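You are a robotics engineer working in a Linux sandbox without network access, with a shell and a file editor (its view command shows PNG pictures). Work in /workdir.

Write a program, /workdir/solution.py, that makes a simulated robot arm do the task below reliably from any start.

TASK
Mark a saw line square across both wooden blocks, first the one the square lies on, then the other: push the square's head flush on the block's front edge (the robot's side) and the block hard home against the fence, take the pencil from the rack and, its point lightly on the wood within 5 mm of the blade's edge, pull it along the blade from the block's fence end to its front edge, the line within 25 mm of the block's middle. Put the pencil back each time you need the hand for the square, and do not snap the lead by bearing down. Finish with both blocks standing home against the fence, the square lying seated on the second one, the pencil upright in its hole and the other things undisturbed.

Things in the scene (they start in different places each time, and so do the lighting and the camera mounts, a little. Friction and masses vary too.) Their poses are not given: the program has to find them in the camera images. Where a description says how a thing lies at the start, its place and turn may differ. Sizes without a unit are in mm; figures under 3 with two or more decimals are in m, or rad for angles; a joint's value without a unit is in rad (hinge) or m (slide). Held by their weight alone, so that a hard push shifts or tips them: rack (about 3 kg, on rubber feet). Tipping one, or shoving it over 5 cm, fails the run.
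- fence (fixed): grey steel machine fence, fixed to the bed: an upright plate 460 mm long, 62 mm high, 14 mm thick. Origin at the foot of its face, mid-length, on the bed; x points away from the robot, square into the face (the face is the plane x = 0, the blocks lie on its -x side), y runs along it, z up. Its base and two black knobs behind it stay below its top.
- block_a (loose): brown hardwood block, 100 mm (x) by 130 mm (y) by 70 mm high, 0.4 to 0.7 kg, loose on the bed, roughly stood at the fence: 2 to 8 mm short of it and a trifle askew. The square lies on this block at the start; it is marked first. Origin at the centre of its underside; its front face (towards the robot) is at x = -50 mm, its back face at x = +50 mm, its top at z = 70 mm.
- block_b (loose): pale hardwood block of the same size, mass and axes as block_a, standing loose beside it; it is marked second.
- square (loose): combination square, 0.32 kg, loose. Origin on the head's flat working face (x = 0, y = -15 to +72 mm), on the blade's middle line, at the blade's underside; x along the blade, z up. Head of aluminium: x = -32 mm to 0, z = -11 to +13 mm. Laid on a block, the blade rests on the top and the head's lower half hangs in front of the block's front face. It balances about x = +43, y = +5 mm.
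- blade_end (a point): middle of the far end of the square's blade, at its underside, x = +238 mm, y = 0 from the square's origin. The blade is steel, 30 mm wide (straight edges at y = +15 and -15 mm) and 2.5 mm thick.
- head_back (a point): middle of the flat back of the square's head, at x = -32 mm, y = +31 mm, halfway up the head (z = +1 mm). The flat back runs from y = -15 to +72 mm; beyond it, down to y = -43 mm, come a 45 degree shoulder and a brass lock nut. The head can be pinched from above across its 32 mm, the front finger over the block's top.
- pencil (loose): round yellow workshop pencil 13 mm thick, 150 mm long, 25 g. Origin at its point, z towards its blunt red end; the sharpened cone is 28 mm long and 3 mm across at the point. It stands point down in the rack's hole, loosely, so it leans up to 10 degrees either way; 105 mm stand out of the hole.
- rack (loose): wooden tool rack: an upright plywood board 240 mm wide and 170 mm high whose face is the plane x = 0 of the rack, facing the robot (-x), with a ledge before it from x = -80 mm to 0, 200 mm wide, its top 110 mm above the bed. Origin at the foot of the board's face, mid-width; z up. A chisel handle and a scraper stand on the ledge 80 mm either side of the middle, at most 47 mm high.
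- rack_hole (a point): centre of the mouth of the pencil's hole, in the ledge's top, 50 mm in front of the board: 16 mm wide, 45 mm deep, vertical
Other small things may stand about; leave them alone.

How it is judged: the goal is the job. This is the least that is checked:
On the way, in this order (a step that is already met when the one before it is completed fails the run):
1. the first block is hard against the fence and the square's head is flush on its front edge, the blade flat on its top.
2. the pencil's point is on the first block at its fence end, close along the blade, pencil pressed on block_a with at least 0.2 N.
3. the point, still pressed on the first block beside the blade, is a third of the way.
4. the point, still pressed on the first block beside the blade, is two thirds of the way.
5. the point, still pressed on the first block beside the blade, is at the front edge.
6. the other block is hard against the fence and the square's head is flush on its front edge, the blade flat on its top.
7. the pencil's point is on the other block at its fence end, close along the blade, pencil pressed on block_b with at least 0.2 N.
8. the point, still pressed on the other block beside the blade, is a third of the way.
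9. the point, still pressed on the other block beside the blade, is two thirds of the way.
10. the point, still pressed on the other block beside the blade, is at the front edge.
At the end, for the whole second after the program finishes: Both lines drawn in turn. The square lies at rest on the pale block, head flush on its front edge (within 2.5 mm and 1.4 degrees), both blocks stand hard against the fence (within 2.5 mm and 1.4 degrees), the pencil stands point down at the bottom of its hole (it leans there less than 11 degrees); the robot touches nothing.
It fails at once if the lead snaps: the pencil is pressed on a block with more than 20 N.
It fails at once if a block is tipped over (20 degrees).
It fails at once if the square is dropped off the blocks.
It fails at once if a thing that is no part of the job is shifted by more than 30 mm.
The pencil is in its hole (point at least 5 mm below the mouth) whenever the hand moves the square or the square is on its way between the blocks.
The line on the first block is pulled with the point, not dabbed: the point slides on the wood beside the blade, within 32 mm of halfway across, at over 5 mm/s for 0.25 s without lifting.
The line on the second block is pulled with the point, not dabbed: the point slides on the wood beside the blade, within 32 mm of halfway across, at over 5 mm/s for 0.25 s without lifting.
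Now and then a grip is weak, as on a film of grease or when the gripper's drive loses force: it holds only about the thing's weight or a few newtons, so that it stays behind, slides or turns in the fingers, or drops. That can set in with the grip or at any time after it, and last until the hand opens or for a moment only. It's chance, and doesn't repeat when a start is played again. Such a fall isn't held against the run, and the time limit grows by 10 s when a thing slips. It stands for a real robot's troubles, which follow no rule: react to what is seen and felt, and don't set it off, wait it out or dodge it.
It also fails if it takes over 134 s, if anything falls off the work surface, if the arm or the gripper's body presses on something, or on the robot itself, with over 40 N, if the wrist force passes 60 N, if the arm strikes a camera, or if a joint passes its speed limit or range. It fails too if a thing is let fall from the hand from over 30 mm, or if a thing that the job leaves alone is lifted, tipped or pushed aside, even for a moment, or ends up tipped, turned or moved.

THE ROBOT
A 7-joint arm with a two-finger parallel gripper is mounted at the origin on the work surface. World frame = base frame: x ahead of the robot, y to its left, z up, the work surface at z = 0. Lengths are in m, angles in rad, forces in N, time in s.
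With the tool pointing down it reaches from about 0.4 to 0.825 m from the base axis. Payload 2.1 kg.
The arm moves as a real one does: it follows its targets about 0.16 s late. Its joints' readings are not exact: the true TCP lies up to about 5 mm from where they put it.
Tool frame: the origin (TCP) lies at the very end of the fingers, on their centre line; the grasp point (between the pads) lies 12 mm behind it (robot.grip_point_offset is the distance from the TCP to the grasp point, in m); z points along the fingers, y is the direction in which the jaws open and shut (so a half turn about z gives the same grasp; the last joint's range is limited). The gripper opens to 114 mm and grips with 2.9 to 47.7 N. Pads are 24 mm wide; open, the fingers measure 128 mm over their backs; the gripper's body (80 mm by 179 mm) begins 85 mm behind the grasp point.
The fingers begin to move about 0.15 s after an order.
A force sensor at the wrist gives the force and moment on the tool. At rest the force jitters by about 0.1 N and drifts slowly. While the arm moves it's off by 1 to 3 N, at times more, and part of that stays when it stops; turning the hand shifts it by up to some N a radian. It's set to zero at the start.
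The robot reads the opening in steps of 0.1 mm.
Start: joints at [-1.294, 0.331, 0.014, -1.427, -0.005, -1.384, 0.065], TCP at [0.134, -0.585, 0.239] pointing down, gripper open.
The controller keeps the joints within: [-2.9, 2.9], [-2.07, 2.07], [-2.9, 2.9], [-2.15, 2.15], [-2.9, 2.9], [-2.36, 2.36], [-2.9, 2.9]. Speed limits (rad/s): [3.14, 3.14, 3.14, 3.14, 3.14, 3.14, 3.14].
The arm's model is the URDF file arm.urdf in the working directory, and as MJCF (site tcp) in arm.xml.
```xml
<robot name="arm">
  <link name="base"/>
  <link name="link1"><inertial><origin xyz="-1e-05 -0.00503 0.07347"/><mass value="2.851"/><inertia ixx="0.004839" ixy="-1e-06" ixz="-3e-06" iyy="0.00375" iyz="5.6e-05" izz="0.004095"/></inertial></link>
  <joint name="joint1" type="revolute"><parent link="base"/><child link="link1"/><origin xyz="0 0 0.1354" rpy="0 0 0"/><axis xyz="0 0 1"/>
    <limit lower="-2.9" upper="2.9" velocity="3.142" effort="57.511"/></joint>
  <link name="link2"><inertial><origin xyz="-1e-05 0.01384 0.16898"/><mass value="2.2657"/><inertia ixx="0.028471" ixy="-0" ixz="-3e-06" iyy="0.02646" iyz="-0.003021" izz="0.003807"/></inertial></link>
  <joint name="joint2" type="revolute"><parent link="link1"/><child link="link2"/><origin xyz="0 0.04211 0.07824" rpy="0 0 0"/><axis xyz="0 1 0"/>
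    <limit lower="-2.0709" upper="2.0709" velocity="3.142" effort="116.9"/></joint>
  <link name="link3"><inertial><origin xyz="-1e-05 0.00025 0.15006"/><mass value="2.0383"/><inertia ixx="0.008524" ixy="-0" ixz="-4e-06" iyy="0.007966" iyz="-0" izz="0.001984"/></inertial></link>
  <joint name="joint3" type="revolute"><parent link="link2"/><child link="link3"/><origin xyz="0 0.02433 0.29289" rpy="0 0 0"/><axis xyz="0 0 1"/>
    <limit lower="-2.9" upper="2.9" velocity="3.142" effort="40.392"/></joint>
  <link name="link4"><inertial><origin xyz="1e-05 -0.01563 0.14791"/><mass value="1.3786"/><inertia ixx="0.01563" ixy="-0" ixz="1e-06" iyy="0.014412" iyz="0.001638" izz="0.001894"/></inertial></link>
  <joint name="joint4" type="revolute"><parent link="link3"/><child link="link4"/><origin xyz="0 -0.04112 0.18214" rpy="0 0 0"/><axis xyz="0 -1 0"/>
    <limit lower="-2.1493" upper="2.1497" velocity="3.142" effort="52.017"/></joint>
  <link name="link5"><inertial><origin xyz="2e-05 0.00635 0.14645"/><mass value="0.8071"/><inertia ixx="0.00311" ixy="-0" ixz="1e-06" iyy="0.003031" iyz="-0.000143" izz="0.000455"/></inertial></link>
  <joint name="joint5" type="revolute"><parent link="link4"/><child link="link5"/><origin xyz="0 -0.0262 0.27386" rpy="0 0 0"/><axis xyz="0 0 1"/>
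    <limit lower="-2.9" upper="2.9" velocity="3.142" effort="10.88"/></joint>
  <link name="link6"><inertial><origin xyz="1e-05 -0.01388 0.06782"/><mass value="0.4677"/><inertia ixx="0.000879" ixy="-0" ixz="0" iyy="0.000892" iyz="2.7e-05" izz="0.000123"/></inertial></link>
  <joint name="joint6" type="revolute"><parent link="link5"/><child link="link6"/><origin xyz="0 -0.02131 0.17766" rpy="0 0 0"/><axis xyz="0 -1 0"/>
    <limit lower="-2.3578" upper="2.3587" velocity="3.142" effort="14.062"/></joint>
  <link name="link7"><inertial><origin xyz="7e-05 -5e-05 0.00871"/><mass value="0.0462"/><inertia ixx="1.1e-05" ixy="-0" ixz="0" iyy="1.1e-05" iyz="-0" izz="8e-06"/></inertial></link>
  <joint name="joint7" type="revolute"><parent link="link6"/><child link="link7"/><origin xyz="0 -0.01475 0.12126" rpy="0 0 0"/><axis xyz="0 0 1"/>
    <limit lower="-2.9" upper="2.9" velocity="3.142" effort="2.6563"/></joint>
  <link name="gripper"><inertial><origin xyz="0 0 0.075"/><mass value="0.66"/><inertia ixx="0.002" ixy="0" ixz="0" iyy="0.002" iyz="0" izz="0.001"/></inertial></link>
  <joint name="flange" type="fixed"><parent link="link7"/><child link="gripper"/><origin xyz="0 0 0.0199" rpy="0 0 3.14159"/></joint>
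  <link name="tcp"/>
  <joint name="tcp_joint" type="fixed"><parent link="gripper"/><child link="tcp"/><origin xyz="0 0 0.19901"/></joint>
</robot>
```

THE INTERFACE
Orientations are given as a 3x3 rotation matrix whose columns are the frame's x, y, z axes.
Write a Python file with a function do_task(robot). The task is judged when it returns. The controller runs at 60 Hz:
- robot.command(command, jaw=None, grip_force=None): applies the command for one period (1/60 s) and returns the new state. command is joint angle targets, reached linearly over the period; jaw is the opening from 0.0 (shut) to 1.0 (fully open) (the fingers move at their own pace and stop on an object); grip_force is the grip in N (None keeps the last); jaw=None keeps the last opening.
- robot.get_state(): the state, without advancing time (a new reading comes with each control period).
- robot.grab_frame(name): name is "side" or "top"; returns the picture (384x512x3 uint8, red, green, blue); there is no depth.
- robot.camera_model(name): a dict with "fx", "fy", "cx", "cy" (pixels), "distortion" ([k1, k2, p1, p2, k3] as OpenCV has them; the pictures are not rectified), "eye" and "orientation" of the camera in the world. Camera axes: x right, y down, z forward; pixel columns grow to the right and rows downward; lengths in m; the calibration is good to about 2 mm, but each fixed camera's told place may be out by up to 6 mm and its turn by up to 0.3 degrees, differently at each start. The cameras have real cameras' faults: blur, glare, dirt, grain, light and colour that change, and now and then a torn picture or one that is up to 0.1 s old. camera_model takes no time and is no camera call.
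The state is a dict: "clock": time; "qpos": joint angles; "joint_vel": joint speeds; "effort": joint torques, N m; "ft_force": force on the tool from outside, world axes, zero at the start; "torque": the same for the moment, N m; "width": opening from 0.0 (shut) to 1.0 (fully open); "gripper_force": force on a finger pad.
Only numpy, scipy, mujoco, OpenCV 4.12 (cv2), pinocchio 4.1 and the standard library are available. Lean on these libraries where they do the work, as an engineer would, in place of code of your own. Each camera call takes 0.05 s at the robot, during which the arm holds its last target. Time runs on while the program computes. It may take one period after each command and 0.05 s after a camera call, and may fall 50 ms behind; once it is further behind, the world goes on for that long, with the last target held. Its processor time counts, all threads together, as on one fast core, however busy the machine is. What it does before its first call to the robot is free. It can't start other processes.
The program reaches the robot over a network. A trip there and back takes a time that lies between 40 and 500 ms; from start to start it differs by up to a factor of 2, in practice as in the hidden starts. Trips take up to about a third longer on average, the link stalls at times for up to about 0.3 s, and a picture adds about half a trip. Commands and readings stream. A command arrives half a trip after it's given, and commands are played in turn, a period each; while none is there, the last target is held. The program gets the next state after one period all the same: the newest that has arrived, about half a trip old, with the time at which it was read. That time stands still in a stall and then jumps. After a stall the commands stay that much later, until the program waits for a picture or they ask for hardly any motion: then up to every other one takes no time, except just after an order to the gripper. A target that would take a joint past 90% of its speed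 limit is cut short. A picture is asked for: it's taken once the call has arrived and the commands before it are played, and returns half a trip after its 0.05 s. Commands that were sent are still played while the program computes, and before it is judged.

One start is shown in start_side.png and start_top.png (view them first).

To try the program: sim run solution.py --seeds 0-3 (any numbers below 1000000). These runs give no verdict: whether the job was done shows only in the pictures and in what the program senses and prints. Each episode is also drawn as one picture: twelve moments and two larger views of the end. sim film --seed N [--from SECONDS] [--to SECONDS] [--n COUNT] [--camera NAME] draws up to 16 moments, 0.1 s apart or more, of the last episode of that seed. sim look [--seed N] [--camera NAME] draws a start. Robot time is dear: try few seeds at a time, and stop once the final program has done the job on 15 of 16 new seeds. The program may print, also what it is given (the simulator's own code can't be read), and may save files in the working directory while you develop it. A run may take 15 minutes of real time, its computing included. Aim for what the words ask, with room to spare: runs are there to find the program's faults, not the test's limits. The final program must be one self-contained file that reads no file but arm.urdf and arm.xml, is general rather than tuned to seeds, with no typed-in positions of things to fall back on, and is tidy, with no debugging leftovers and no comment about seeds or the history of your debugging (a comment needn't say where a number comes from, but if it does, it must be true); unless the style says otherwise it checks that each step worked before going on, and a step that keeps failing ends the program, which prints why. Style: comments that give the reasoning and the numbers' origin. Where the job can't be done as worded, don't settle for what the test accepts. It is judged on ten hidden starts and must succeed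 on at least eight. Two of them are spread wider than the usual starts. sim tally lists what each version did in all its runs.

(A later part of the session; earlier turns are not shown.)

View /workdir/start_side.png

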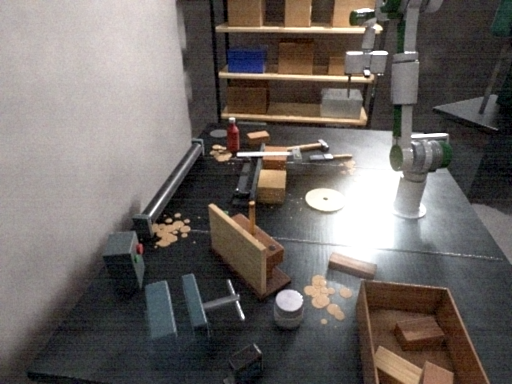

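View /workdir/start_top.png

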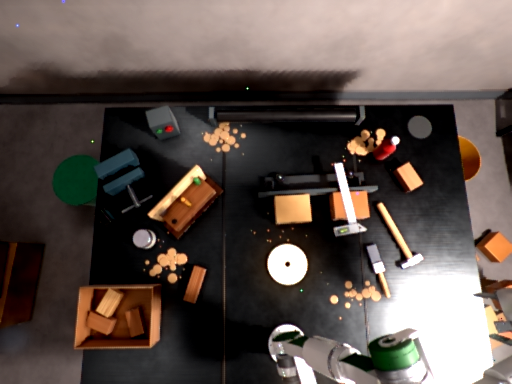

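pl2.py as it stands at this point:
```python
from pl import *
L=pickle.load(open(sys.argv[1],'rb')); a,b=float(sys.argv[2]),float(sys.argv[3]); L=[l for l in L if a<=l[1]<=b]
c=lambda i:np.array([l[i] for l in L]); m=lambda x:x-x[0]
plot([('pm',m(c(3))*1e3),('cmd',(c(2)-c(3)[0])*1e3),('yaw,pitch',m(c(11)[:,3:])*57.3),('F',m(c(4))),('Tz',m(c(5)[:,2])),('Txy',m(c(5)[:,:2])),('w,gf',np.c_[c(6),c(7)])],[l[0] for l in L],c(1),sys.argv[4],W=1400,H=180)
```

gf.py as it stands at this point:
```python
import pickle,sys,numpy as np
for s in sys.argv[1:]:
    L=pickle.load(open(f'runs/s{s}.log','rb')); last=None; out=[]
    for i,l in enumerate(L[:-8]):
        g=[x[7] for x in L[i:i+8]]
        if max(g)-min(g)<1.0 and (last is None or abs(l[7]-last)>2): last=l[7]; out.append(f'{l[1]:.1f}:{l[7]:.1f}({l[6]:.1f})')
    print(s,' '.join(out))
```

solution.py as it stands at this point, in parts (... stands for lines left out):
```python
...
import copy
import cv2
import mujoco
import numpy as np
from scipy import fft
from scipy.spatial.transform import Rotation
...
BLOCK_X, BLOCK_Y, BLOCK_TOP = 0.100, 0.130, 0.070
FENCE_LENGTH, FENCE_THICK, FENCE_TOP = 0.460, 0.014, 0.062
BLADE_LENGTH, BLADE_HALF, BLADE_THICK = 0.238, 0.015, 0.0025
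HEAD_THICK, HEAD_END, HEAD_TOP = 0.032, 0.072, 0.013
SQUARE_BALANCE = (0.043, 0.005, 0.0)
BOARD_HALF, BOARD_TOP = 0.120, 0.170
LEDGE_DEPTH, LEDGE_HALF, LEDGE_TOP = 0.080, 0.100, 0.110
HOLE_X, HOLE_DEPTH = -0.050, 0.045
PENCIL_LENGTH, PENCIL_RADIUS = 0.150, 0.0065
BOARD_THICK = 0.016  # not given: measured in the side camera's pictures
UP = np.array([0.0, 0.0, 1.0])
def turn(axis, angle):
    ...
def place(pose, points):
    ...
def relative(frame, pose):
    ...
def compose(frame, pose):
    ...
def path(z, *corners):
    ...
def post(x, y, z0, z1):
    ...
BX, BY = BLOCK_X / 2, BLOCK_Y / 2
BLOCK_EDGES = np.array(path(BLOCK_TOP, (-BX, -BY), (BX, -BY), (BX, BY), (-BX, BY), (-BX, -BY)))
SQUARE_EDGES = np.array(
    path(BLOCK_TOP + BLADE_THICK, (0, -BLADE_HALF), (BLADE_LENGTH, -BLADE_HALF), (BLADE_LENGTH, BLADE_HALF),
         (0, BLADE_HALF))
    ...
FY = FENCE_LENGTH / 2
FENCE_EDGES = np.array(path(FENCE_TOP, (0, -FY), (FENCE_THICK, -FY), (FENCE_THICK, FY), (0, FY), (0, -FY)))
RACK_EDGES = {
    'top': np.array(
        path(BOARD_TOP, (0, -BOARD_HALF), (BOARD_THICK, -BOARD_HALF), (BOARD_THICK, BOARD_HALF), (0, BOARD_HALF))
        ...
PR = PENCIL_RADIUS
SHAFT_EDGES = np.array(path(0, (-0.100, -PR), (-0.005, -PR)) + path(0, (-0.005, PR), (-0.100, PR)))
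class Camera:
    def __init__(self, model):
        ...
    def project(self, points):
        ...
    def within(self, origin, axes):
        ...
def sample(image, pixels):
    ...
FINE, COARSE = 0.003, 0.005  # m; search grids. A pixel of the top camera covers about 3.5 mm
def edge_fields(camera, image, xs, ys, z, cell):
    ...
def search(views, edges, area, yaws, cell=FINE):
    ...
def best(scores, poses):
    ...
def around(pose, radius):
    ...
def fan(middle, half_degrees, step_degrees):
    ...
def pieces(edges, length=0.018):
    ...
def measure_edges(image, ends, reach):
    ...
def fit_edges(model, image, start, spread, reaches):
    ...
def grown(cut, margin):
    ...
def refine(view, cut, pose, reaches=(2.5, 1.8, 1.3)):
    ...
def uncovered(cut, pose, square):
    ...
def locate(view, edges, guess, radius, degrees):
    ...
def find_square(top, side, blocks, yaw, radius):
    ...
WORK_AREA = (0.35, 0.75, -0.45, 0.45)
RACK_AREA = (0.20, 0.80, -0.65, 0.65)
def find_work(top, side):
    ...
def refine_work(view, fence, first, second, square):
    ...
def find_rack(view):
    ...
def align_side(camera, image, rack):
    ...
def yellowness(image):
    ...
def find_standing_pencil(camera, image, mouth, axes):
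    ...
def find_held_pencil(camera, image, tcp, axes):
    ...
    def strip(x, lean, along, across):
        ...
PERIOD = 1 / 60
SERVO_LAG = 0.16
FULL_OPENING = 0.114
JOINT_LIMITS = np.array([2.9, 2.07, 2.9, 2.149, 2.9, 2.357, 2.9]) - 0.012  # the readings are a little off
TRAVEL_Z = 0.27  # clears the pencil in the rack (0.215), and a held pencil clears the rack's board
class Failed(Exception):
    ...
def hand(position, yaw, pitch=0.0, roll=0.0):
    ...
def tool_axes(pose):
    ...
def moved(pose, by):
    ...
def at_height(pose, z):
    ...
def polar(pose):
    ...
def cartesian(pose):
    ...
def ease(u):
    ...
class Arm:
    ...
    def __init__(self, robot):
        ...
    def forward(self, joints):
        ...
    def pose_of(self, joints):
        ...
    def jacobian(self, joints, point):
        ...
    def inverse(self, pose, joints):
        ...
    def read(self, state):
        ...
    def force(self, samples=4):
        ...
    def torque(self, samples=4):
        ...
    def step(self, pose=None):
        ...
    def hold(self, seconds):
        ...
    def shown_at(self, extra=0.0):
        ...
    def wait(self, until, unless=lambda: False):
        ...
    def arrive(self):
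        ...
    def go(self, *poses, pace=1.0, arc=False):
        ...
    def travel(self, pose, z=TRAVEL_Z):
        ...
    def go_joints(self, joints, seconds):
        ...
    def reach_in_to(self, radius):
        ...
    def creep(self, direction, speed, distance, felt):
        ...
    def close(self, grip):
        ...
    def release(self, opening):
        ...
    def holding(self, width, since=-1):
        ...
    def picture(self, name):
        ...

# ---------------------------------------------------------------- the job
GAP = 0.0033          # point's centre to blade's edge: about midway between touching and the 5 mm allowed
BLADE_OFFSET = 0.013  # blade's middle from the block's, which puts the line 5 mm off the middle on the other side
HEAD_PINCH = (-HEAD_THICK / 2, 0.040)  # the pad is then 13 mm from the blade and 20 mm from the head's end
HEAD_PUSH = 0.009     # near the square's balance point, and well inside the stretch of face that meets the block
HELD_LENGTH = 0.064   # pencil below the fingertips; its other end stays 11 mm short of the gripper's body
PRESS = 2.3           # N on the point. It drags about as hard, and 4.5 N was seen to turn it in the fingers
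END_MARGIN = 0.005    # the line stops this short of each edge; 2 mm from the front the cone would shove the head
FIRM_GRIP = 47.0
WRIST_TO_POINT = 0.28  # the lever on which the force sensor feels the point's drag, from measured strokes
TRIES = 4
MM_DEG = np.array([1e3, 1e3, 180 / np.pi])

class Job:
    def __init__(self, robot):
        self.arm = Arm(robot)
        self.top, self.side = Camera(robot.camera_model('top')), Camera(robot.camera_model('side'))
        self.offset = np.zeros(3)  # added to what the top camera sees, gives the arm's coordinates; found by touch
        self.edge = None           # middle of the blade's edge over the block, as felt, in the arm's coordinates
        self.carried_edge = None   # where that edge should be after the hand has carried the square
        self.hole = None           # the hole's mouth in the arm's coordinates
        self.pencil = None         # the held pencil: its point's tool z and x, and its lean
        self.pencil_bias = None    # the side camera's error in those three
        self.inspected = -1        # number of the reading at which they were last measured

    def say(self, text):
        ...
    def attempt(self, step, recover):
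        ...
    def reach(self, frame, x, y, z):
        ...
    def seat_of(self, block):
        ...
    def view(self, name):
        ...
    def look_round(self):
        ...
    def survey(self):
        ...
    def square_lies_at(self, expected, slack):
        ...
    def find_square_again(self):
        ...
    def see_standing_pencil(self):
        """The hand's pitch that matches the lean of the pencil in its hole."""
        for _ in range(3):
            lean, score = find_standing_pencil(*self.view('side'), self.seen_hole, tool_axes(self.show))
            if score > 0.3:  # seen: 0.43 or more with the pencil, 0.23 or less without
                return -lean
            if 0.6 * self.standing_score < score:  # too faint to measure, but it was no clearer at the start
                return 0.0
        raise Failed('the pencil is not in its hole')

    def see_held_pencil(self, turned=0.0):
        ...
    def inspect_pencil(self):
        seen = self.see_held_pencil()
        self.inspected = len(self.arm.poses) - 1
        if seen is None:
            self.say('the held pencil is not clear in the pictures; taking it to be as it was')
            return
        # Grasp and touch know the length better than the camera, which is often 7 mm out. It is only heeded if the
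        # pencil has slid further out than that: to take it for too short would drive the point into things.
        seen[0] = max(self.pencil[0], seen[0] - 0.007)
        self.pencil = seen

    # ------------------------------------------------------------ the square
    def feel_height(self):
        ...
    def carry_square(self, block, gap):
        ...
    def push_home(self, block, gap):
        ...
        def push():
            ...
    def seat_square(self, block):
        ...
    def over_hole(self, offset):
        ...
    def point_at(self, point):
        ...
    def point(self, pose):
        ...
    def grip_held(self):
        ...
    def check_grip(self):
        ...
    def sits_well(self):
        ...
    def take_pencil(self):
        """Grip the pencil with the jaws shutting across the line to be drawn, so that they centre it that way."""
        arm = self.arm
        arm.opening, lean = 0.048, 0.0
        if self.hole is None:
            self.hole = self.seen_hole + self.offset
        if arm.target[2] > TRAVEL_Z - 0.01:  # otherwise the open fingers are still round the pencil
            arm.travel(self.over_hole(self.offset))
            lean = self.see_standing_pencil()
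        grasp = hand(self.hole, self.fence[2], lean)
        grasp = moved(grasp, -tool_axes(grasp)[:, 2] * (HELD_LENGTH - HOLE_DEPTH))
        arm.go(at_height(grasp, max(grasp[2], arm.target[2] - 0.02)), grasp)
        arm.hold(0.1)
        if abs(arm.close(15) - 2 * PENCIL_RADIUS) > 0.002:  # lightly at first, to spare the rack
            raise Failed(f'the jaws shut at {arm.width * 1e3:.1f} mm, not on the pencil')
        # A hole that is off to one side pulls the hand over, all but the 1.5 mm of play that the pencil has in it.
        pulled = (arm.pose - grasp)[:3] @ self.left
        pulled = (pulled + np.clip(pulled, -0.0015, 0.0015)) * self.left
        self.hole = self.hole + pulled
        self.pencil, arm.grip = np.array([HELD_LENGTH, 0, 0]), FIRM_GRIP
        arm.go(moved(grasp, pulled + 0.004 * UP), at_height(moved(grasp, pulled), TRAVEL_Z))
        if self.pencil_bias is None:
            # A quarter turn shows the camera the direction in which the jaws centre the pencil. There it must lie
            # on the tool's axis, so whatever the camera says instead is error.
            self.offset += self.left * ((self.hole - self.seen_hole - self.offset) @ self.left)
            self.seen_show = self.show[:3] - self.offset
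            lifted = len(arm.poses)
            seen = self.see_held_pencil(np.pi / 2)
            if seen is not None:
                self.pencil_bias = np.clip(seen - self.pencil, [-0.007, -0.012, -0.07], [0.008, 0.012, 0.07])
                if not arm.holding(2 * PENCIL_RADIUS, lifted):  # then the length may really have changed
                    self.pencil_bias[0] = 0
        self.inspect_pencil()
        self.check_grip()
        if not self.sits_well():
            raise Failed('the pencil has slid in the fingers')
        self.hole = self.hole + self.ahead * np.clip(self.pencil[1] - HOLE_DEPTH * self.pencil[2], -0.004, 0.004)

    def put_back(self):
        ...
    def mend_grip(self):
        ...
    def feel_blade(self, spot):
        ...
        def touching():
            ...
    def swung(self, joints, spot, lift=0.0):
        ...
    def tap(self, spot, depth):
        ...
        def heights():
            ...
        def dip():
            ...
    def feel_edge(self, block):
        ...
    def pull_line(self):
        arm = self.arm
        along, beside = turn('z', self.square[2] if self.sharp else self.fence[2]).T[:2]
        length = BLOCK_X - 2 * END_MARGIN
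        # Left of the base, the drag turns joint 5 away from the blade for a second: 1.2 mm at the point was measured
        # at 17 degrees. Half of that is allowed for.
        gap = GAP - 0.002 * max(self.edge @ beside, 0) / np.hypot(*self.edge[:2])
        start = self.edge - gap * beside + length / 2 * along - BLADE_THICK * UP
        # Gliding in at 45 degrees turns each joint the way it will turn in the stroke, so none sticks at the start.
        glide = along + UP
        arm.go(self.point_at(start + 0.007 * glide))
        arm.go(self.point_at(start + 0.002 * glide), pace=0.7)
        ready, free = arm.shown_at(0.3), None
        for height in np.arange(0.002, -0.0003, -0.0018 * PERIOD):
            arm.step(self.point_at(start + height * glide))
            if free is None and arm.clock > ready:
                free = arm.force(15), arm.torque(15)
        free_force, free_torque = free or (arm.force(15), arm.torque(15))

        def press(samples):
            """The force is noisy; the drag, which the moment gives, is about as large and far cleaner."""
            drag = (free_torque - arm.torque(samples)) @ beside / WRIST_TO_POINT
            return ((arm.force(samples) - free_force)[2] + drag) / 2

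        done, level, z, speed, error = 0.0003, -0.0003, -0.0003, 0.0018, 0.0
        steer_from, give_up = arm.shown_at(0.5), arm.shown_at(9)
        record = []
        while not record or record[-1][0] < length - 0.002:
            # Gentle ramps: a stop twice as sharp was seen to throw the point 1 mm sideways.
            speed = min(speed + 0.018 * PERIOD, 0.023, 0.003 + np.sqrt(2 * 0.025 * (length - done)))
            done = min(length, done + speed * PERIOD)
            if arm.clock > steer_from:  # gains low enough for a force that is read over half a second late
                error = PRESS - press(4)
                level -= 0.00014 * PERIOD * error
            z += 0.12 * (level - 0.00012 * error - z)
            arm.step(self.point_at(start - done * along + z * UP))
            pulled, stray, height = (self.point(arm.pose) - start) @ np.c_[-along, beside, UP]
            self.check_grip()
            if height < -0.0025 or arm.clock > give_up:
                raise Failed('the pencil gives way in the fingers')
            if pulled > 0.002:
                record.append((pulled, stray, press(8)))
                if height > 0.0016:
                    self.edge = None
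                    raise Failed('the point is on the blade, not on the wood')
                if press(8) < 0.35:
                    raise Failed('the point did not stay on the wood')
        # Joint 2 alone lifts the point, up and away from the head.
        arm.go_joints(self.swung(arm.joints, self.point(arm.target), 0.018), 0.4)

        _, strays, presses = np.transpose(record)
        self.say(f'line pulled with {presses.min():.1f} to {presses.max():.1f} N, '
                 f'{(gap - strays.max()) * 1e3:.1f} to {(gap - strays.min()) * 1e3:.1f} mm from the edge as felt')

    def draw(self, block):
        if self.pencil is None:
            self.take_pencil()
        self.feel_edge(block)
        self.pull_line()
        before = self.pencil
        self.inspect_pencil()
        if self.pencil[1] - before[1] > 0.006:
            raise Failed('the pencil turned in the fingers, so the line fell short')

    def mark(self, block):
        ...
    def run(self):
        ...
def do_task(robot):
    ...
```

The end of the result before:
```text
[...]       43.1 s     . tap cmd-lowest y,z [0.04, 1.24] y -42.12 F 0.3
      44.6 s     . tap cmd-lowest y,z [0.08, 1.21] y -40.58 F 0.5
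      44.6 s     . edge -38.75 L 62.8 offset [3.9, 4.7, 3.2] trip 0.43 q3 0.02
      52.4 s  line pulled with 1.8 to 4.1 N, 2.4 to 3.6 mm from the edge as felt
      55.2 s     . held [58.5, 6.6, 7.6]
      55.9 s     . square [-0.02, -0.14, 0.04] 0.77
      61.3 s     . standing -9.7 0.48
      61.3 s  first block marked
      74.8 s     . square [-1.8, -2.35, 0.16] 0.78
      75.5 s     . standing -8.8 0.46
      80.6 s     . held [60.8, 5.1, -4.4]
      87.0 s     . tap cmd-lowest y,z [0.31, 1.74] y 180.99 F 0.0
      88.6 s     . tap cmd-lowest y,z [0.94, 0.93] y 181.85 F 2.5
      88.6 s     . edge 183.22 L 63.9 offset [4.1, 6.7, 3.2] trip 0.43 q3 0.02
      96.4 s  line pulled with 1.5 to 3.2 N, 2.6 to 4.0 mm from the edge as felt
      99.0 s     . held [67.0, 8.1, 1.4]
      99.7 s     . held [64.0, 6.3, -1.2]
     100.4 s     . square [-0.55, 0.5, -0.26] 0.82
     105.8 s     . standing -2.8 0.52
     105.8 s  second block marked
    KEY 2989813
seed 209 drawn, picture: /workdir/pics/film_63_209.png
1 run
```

```bash
cd /workdir && python pl2.py runs/s209.log 92 98 m.png; python - <<'E'
import pickle,numpy as np
L=pickle.load(open('runs/s211.log','rb'))
print([(round(l[1],2),round(l[7],1)) for l in L if l[0]=='carry_squa' and 0.5<l[7]<46])
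E
python gf.py 211
```

View /workdir/m.png

```text
[(6.37, 7.1), (6.39, 7.1), (6.41, 7.1), (6.42, 7.1), (6.42, 7.1), (6.42, 7.1), (6.44, 7.1), (6.46, 6.9), (6.51, 5.2), (6.53, 4.2), (6.54, 3.2), (6.57, 1.9), (6.58, 1.2), (6.63, 0.5), (8.28, 0.9), (8.33, 0.7), (8.35, 0.7), (8.36, 0.8), (8.37, 0.8), (8.38, 0.7), (8.43, 45.9), (8.44, 45.9), (8.46, 45.9), (8.47, 45.9), (8.49, 45.9), (8.49, 45.9), (8.5, 45.9), (8.52, 45.9), (8.53, 45.9), (8.58, 45.9), (8.59, 45.9), (8.61, 45.9), (8.62, 45.9), (8.63, 45.9), (8.65, 45.9), (8.67, 45.9), (8.69, 45.9), (8.71, 45.9), (8.73, 45.9), (8.75, 45.9), (8.77, 45.9), (8.77, 45.9), (8.77, 45.9), (8.78, 45.9), (8.8, 45.9), (8.82, 45.9), (8.84, 45.9), (8.86, 45.9), (8.88, 45.9), (8.9, 45.9), (8.92, 45.9), (8.93, 45.9), (8.95, 45.9), (8.97, 45.9), (8.99, 46.0), (9.01, 46.0), (9.03, 46.0), (9.04, 46.0), (9.07, 40.8), (9.09, 38.0), (9.1, 37.1), (9.12, 36.3), (9.13, 35.9), (9.16, 35.6), (9.18, 35.5), (9.18, 35.5), (9.19, 35.5), (54.21, 39.8)]
211 1.5:0.0(114.0) 6.3:6.2(114.0) 6.6:0.4(114.0) 8.4:46.5(32.2) 10.9:0.0(33.3) 14.4:2.6(114.0) 15.1:4.6(114.0) 15.3:6.7(114.0) 15.6:8.8(114.0) 16.3:0.3(114.0) 20.7:15.0(12.6) 21.1:47.1(12.3) 49.8:0.0(13.6) 54.2:47.0(31.8) 57.0:0.0(32.8) 59.4:2.0(114.0) 60.0:4.1(114.0) 60.3:6.2(114.0) 60.6:8.2(114.0) 61.3:1.0(114.0) 65.9:15.5(12.7) 66.3:47.0(12.1) 92.2:0.0(13.6)
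```

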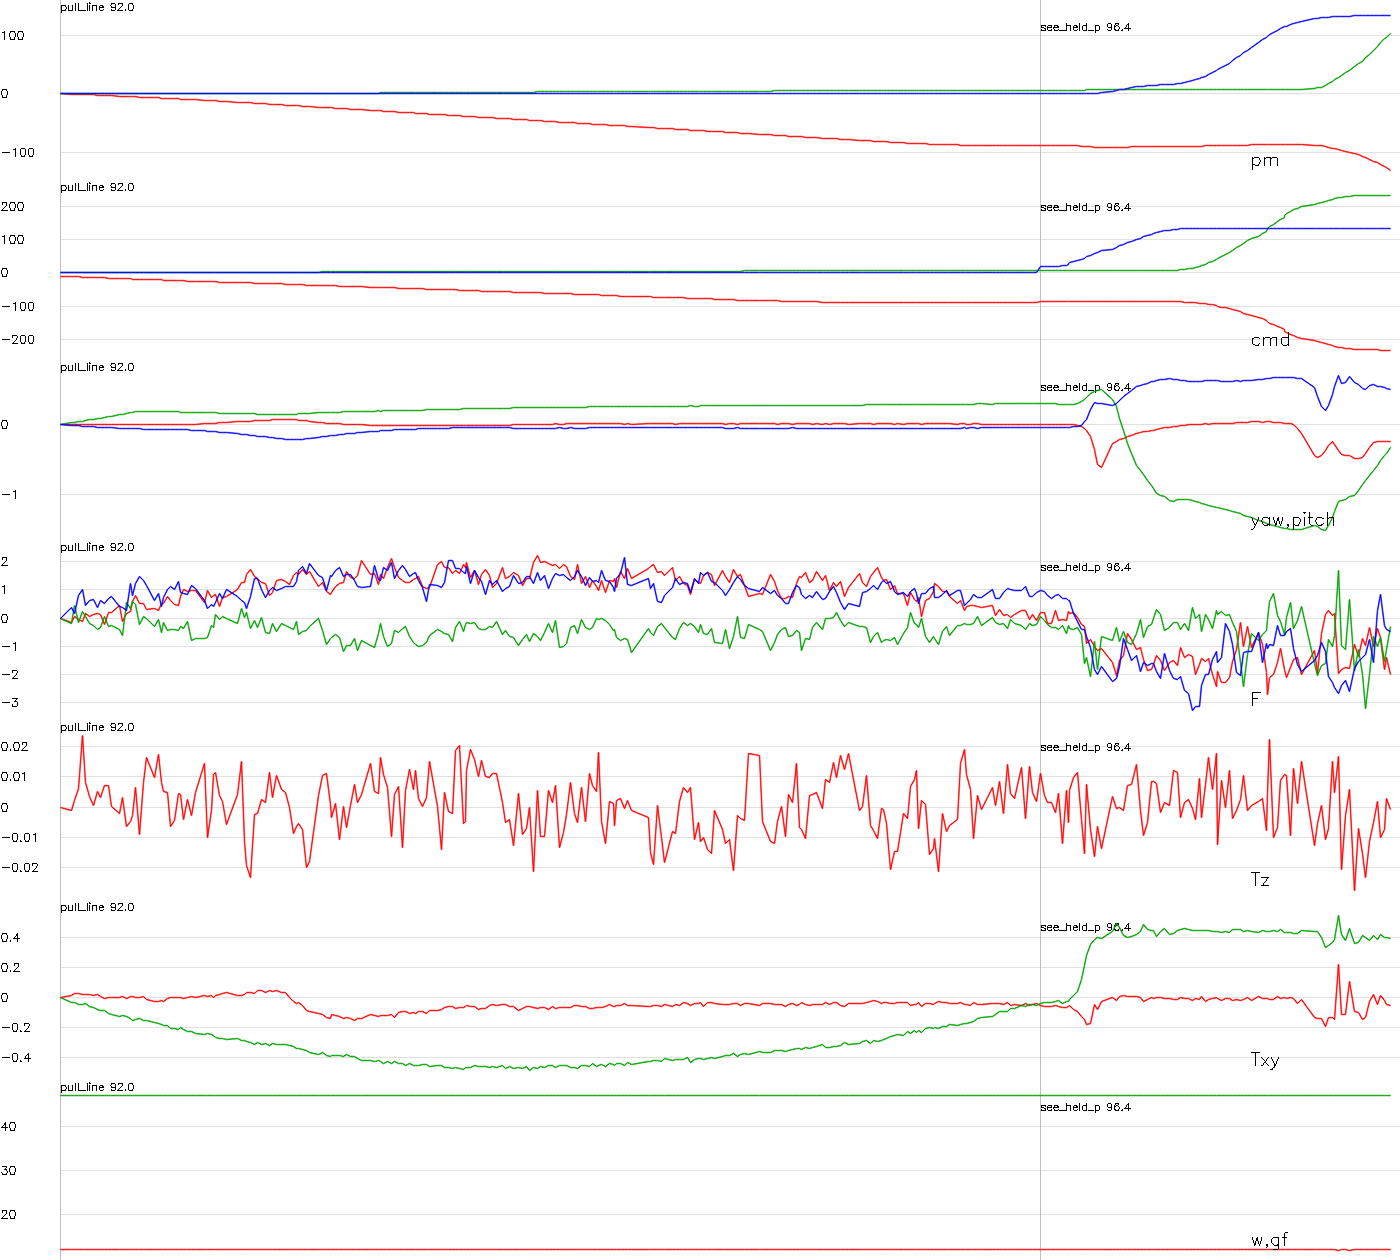

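```bash
cd /workdir && python - <<'E'
def sub(s,a,b):
    assert s.count(a)==1,a
    return s.replace(a,b)
s=open('job.py').read()
s=sub(s,"PRESS = 2.3 ","ABOUT_RIDGE = np.array([0, 0.03, 1])  # how the point's z, x and lean change with a turn about the ridge's middle\nPRESS = 2.3 ")
s=sub(s,'''                self.pencil_bias = np.clip(seen - self.pencil, [-0.007, -0.012, -0.07], [0.008, 0.012, 0.07])
''','''                self.pencil_bias = np.clip(seen - seen[2] * ABOUT_RIDGE - self.pencil, -0.007, 0.009)
''')
s=sub(s,'''        self.pencil = seen

''','''        # The camera has the middle of the ridge within 1 mm, but clutter behind it was seen to bend its lean by
        # 5 degrees. So a small change of lean is believed only in part.
        change = seen[2] - self.pencil[2]
        self.pencil = seen - (0.65 * change * ABOUT_RIDGE if abs(change) < 0.15 else 0)

''')
s=sub(s,"before[1] > 0.006","before[1] > 0.005")
s=sub(s,"the side camera's error in those three","the side camera's error in them")
s=sub(s,'''        # Joint 2 alone lifts the point, up and away from the head.
        arm.go_joints(self.swung(arm.joints, self.point(arm.target), 0.018), 0.4)
''','''        # Up and away from the blade by joints 1 and 2; lifting with all of them flicked the point at the head.
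        arm.go_joints(self.swung(arm.joints, self.point(arm.target) - 0.004 * beside, 0.018), 0.4)
''')
s=sub(s,"""ABOUT_RIDGE = np.array([0, 0.03, 1])  # how the point's z, x and lean change with a turn about the ridge's middle
""","""ABOUT_RIDGE = np.array([0, 0.03, 1])  # the held pencil's pose per radian about the middle of what the camera sees
""")
s=sub(s,"The camera has the middle of the ridge within 1 mm, but clutter behind it","The camera has the ridge's middle within 1 mm or so, but clutter behind it")
s=sub(s,"was seen to bend its lean by\n        # 5 degrees.","was seen to bend its lean\n        # by 5 degrees.")
open('job.py','w').write(s)
E
cat vis.py arm.py job.py > solution.py; awk 'length>120' solution.py; echo ---- >> final.txt; sim run solution.py --seeds 220-223 | tee -a final.txt
```

```text
seed 220: ran (97.12 s, 0.78 s of it while the program computed)
  peaks (forces smoothed over 0.04 s; joint_speed as a share of its limit): {'wrist_N': 17.52, 'joint_speed': 0.71}
  printed:
      40.9 s  line pulled with 1.7 to 3.0 N, 2.7 to 3.8 mm from the edge as felt
      48.4 s  first block marked
      52.9 s  trying again, because the hand does not carry the square
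      88.0 s  line pulled with 1.1 to 3.0 N, 3.2 to 3.5 mm from the edge as felt
      95.6 s  second block marked
seed 221: ran (93.57 s, 0.7 s of it while the program computed)
  peaks (forces smoothed over 0.04 s; joint_speed as a share of its limit): {'wrist_N': 20.3, 'joint_speed': 0.69}
  printed:
      43.7 s  line pulled with 1.6 to 3.1 N, 3.0 to 3.5 mm from the edge as felt
      51.4 s  first block marked
      84.2 s  line pulled with 1.9 to 3.2 N, 3.0 to 3.4 mm from the edge as felt
      92.1 s  second block marked
seed 222: ran (93.17 s, 0.64 s of it while the program computed)
  peaks (forces smoothed over 0.04 s; joint_speed as a share of its limit): {'wrist_N': 19.49, 'joint_speed': 0.66}
  printed:
      42.8 s  line pulled with 1.7 to 3.2 N, 3.1 to 3.4 mm from the edge as felt
      50.8 s  first block marked
      83.8 s  line pulled with 1.7 to 3.0 N, 2.2 to 3.7 mm from the edge as felt
      91.7 s  second block marked
seed 223: ran (94.47 s, 0.72 s of it while the program computed)
  peaks (forces smoothed over 0.04 s; joint_speed as a share of its limit): {'wrist_N': 20.4, 'joint_speed': 0.66}
  printed:
      43.6 s  line pulled with 1.6 to 3.1 N, 3.2 to 3.4 mm from the edge as felt
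      51.7 s  first block marked
      85.0 s  line pulled with 1.9 to 3.6 N, 2.9 to 3.4 mm from the edge as felt
      93.0 s  second block marked
seed 220 drawn, picture: /workdir/pics/film_67_220.png
seed 221 drawn, picture: /workdir/pics/film_67_221.png
seed 222 drawn, picture: /workdir/pics/film_67_222.png
seed 223 drawn, picture: /workdir/pics/film_67_223.png
4 run
```

```bash
cd /workdir && sim run solution.py --seeds 224-229 | tee -a final.txt
```

```text
seed 224: ran (93.57 s, 0.58 s of it while the program computed)
  peaks (forces smoothed over 0.04 s; joint_speed as a share of its limit): {'wrist_N': 18.81, 'joint_speed': 0.65}
  printed:
      43.5 s  line pulled with 1.5 to 3.2 N, 2.6 to 3.5 mm from the edge as felt
      51.6 s  first block marked
      84.1 s  line pulled with 1.5 to 3.0 N, 3.1 to 3.2 mm from the edge as felt
      92.1 s  second block marked
seed 225: ran (115.55 s, 0.77 s of it while the program computed)
  peaks (forces smoothed over 0.04 s; joint_speed as a share of its limit): {'wrist_N': 19.58, 'joint_speed': 0.66}
  printed:
      26.8 s  trying again, because the grip on the pencil went slack
      54.0 s  line pulled with 1.7 to 3.3 N, 2.4 to 3.4 mm from the edge as felt
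      62.3 s  first block marked
      80.3 s  trying again, because the grip on the pencil went slack
     106.0 s  line pulled with 1.9 to 3.0 N, 2.8 to 3.9 mm from the edge as felt
     114.0 s  second block marked
seed 226: ran (98.2 s, 0.78 s of it while the program computed)
  peaks (forces smoothed over 0.04 s; joint_speed as a share of its limit): {'wrist_N': 20.2, 'joint_speed': 0.66}
  printed:
      44.1 s  line pulled with 1.7 to 3.5 N, 3.2 to 3.5 mm from the edge as felt
      52.3 s  first block marked
      88.1 s  line pulled with 1.5 to 3.1 N, 3.1 to 3.4 mm from the edge as felt
      96.6 s  second block marked
seed 227: ran (102.67 s, 0.76 s of it while the program computed)
  peaks (forces smoothed over 0.04 s; joint_speed as a share of its limit): {'wrist_N': 19.58, 'joint_speed': 0.66}
  printed:
      49.3 s  line pulled with 1.6 to 3.3 N, 3.0 to 3.3 mm from the edge as felt
      58.0 s  first block marked
      92.6 s  line pulled with 1.8 to 3.6 N, 3.2 to 3.9 mm from the edge as felt
     101.1 s  second block marked
seed 228: ran (99.09 s, 0.78 s of it while the program computed)
  peaks (forces smoothed over 0.04 s; joint_speed as a share of its limit): {'wrist_N': 20.71, 'joint_speed': 0.66}
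  printed:
      44.6 s  line pulled with 1.3 to 2.9 N, 2.8 to 3.7 mm from the edge as felt
      52.6 s  first block marked
      89.3 s  line pulled with 1.4 to 3.0 N, 2.7 to 3.5 mm from the edge as felt
      97.5 s  second block marked
seed 229: ran (96.91 s, 0.69 s of it while the program computed)
  peaks (forces smoothed over 0.04 s; joint_speed as a share of its limit): {'wrist_N': 22.09, 'joint_speed': 0.7}
  printed:
      44.6 s  line pulled with 1.8 to 3.3 N, 2.6 to 3.9 mm from the edge as felt
      52.6 s  first block marked
      87.3 s  line pulled with 1.6 to 3.1 N, 3.2 to 3.6 mm from the edge as felt
      95.4 s  second block marked
seed 224 drawn, picture: /workdir/pics/film_73_224.png
seed 225 drawn, picture: /workdir/pics/film_73_225.png
seed 226 drawn, picture: /workdir/pics/film_73_226.png
seed 227 drawn, picture: /workdir/pics/film_73_227.png
seed 228 drawn, picture: /workdir/pics/film_73_228.png
seed 229 drawn, picture: /workdir/pics/film_73_229.png
6 run
```

```bash
cd /workdir && sim run solution.py --seeds 230-235 | tee -a final.txt
```

```text
seed 230: ran (98.46 s, 0.68 s of it while the program computed)
  peaks (forces smoothed over 0.04 s; joint_speed as a share of its limit): {'wrist_N': 18.6, 'joint_speed': 0.66}
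  printed:
      43.8 s  line pulled with 1.6 to 3.0 N, 2.8 to 3.5 mm from the edge as felt
      52.4 s  first block marked
      88.8 s  line pulled with 1.6 to 3.2 N, 3.2 to 3.4 mm from the edge as felt
      96.9 s  second block marked
seed 231: ran (96.88 s, 0.68 s of it while the program computed)
  peaks (forces smoothed over 0.04 s; joint_speed as a share of its limit): {'wrist_N': 21.34, 'joint_speed': 0.66}
  printed:
      43.5 s  line pulled with 1.8 to 3.5 N, 2.9 to 3.4 mm from the edge as felt
      52.0 s  first block marked
      87.1 s  line pulled with 1.8 to 3.3 N, 2.7 to 3.4 mm from the edge as felt
      95.3 s  second block marked
seed 232: ran (94.97 s, 0.59 s of it while the program computed)
  peaks (forces smoothed over 0.04 s; joint_speed as a share of its limit): {'wrist_N': 19.46, 'joint_speed': 0.71}
  printed:
      45.3 s  line pulled with 1.5 to 3.2 N, 2.9 to 3.5 mm from the edge as felt
      52.9 s  first block marked
      85.6 s  line pulled with 1.5 to 3.2 N, 2.1 to 3.4 mm from the edge as felt
      93.5 s  second block marked
seed 233: ran (96.85 s, 0.69 s of it while the program computed)
  peaks (forces smoothed over 0.04 s; joint_speed as a share of its limit): {'wrist_N': 19.44, 'joint_speed': 0.7}
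  printed:
      44.5 s  line pulled with 1.9 to 3.3 N, 2.2 to 3.4 mm from the edge as felt
      52.4 s  first block marked
      87.2 s  line pulled with 1.8 to 3.4 N, 2.6 to 3.4 mm from the edge as felt
      95.3 s  second block marked
seed 234: ran (103.87 s, 0.68 s of it while the program computed)
  peaks (forces smoothed over 0.04 s; joint_speed as a share of its limit): {'wrist_N': 21.69, 'joint_speed': 0.68}
  printed:
      25.6 s  trying again, because the pencil has slipped out of the fingers
      50.5 s  line pulled with 1.7 to 3.3 N, 2.0 to 3.4 mm from the edge as felt
      59.1 s  first block marked
      93.8 s  line pulled with 1.3 to 3.0 N, 2.8 to 3.9 mm from the edge as felt
     102.3 s  second block marked
seed 235: ran (92.0 s, 0.61 s of it while the program computed)
  peaks (forces smoothed over 0.04 s; joint_speed as a share of its limit): {'wrist_N': 18.77, 'joint_speed': 0.65}
  printed:
      42.1 s  line pulled with 2.0 to 3.4 N, 2.7 to 3.4 mm from the edge as felt
      50.2 s  first block marked
      82.7 s  line pulled with 1.9 to 3.3 N, 2.8 to 3.9 mm from the edge as felt
      90.5 s  second block marked
seed 230 drawn, picture: /workdir/pics/film_79_230.png
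seed 231 drawn, picture: /workdir/pics/film_79_231.png
seed 232 drawn, picture: /workdir/pics/film_79_232.png
seed 233 drawn, picture: /workdir/pics/film_79_233.png
seed 234 drawn, picture: /workdir/pics/film_79_234.png
seed 235 drawn, picture: /workdir/pics/film_79_235.png
6 run
```

```bash
cd /workdir && python - <<'E'
import cv2,numpy as np,glob
T=[]
for s in range(220,236):
    im=cv2.imread(sorted(glob.glob(f'pics/film_*_{s}.png'))[-1])[675:]
    a=cv2.resize(im[130:330,230:450],None,fx=1.5,fy=1.5,interpolation=cv2.INTER_CUBIC); b=cv2.resize(im[170:370,840:1010],None,fx=1.5,fy=1.5,interpolation=cv2.INTER_CUBIC)
    t=np.hstack([a,b]); cv2.putText(t,str(s),(5,22),0,0.7,(0,255,255),2); T.append(t)
for k,n in((0,'e.png'),(8,'m.png')): cv2.imwrite(n,np.vstack([np.hstack(T[k+i:k+i+2]) for i in range(0,8,2)]))
E
sim tally | tail -12; grep -n "open(\|seed\|pickle\|import " solution.py; wc -l solution.py
```

View /workdir/e.png

View /workdir/m.png

```text
version 7, dev.py: 4 runs, on seeds 2-5; peak wrist force 30 N, highest fall 0 mm, largest shift of a thing to be left alone 0 mm
version 8, dev.py: 4 runs, on seeds 5-8; peak wrist force 23 N, highest fall 1 mm, largest shift of a thing to be left alone 0 mm
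version 9, cap.py: 4 runs, on seeds 11,118-119,126; peak wrist force 0 N, highest fall 0 mm, largest shift of a thing to be left alone 0 mm
version 10, dev.py: 3 runs, on seeds 6,11,118; peak wrist force 21 N, highest fall 0 mm, largest shift of a thing to be left alone 0 mm
version 11, dev.py: 4 runs, on seeds 200-203; peak wrist force 27 N, highest fall 0 mm, largest shift of a thing to be left alone 0 mm
version 12, solution.py: 4 runs, on seeds 204-207; peak wrist force 23 N, highest fall 2 mm, largest shift of a thing to be left alone 0 mm
version 13, solution.py: 6 runs, on seeds 208-213; peak wrist force 26 N, highest fall 0 mm, largest shift of a thing to be left alone 0 mm
version 14, dev.py: 2 runs, on seeds 209,211; peak wrist force 23 N, highest fall 7 mm, largest shift of a thing to be left alone 0 mm
version 15, dev.py: 1 runs, on seeds 211; peak wrist force 21 N, highest fall 0 mm, largest shift of a thing to be left alone 0 mm
version 16, dev.py: 4 runs, on seeds 211,214-216; peak wrist force 21 N, highest fall 0 mm, largest shift of a thing to be left alone 0 mm
version 17, dev.py: 1 runs, on seeds 209; peak wrist force 22 N, highest fall 0 mm, largest shift of a thing to be left alone 0 mm
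version 18, solution.py as it stands: 16 runs, on seeds 220-235; peak wrist force 22 N, highest fall 1 mm, largest shift of a thing to be left alone 0 mm
10:import copy
12:import cv2
13:import mujoco
14:import numpy as np
15:from scipy import fft
16:from scipy.spatial.transform import Rotation
1072 solution.py
```

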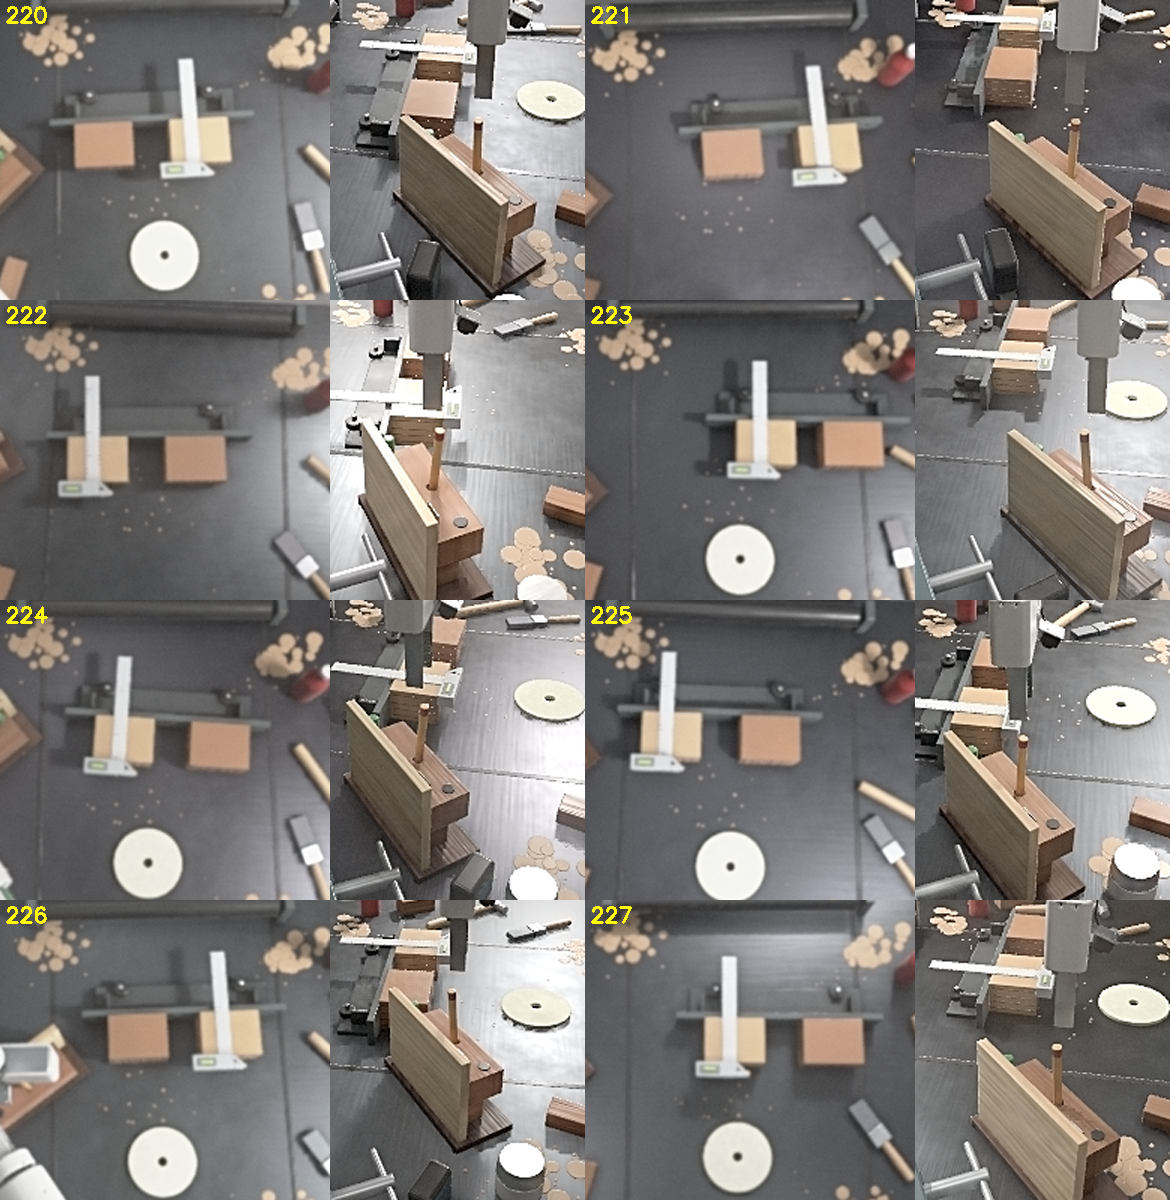

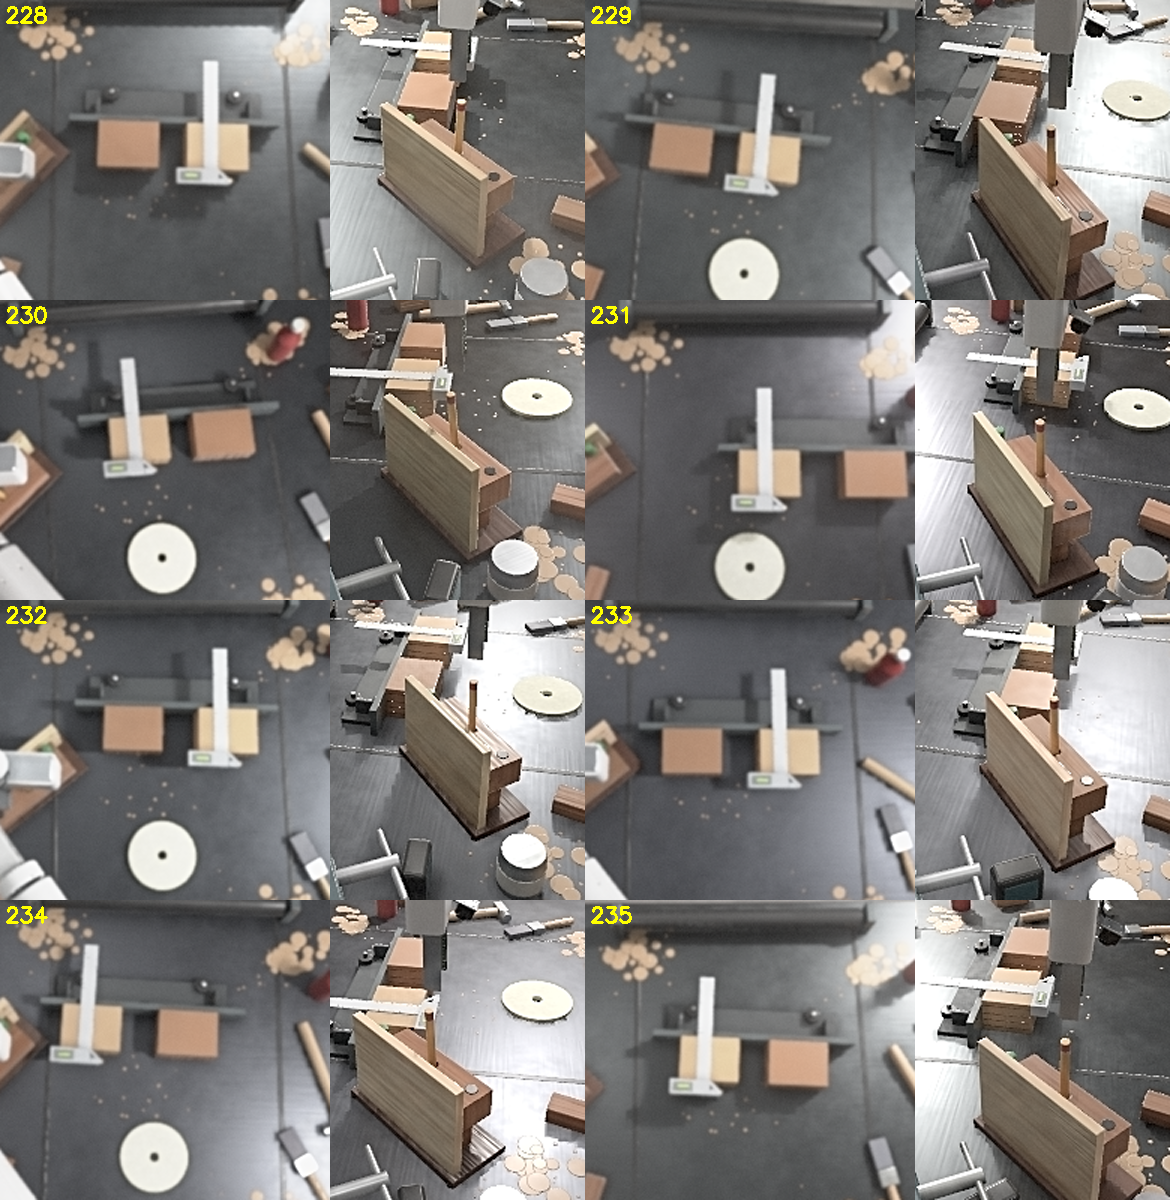

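```bash
cd /workdir && cp solution.py tested.txt && sed -i 's/seen: 0.43 or more with the pencil/seen: 0.41 or more with the pencil/' job.py && cat vis.py arm.py job.py > solution.py && python -c "
import ast;print('same code:',ast.dump(ast.parse(open('solution.py').read()))==ast.dump(ast.parse(open('tested.txt').read())))"; diff tested.txt solution.py; sim tally | tail -2
```

```text
same code: True
678c678
<             if score > 0.3:  # seen: 0.43 or more with the pencil, 0.23 or less without
---
>             if score > 0.3:  # seen: 0.41 or more with the pencil, 0.23 or less without
version 18, solution.py: 16 runs, on seeds 220-235; peak wrist force 22 N, highest fall 1 mm, largest shift of a thing to be left alone 0 mm
The program as it stands hasn't run.
```

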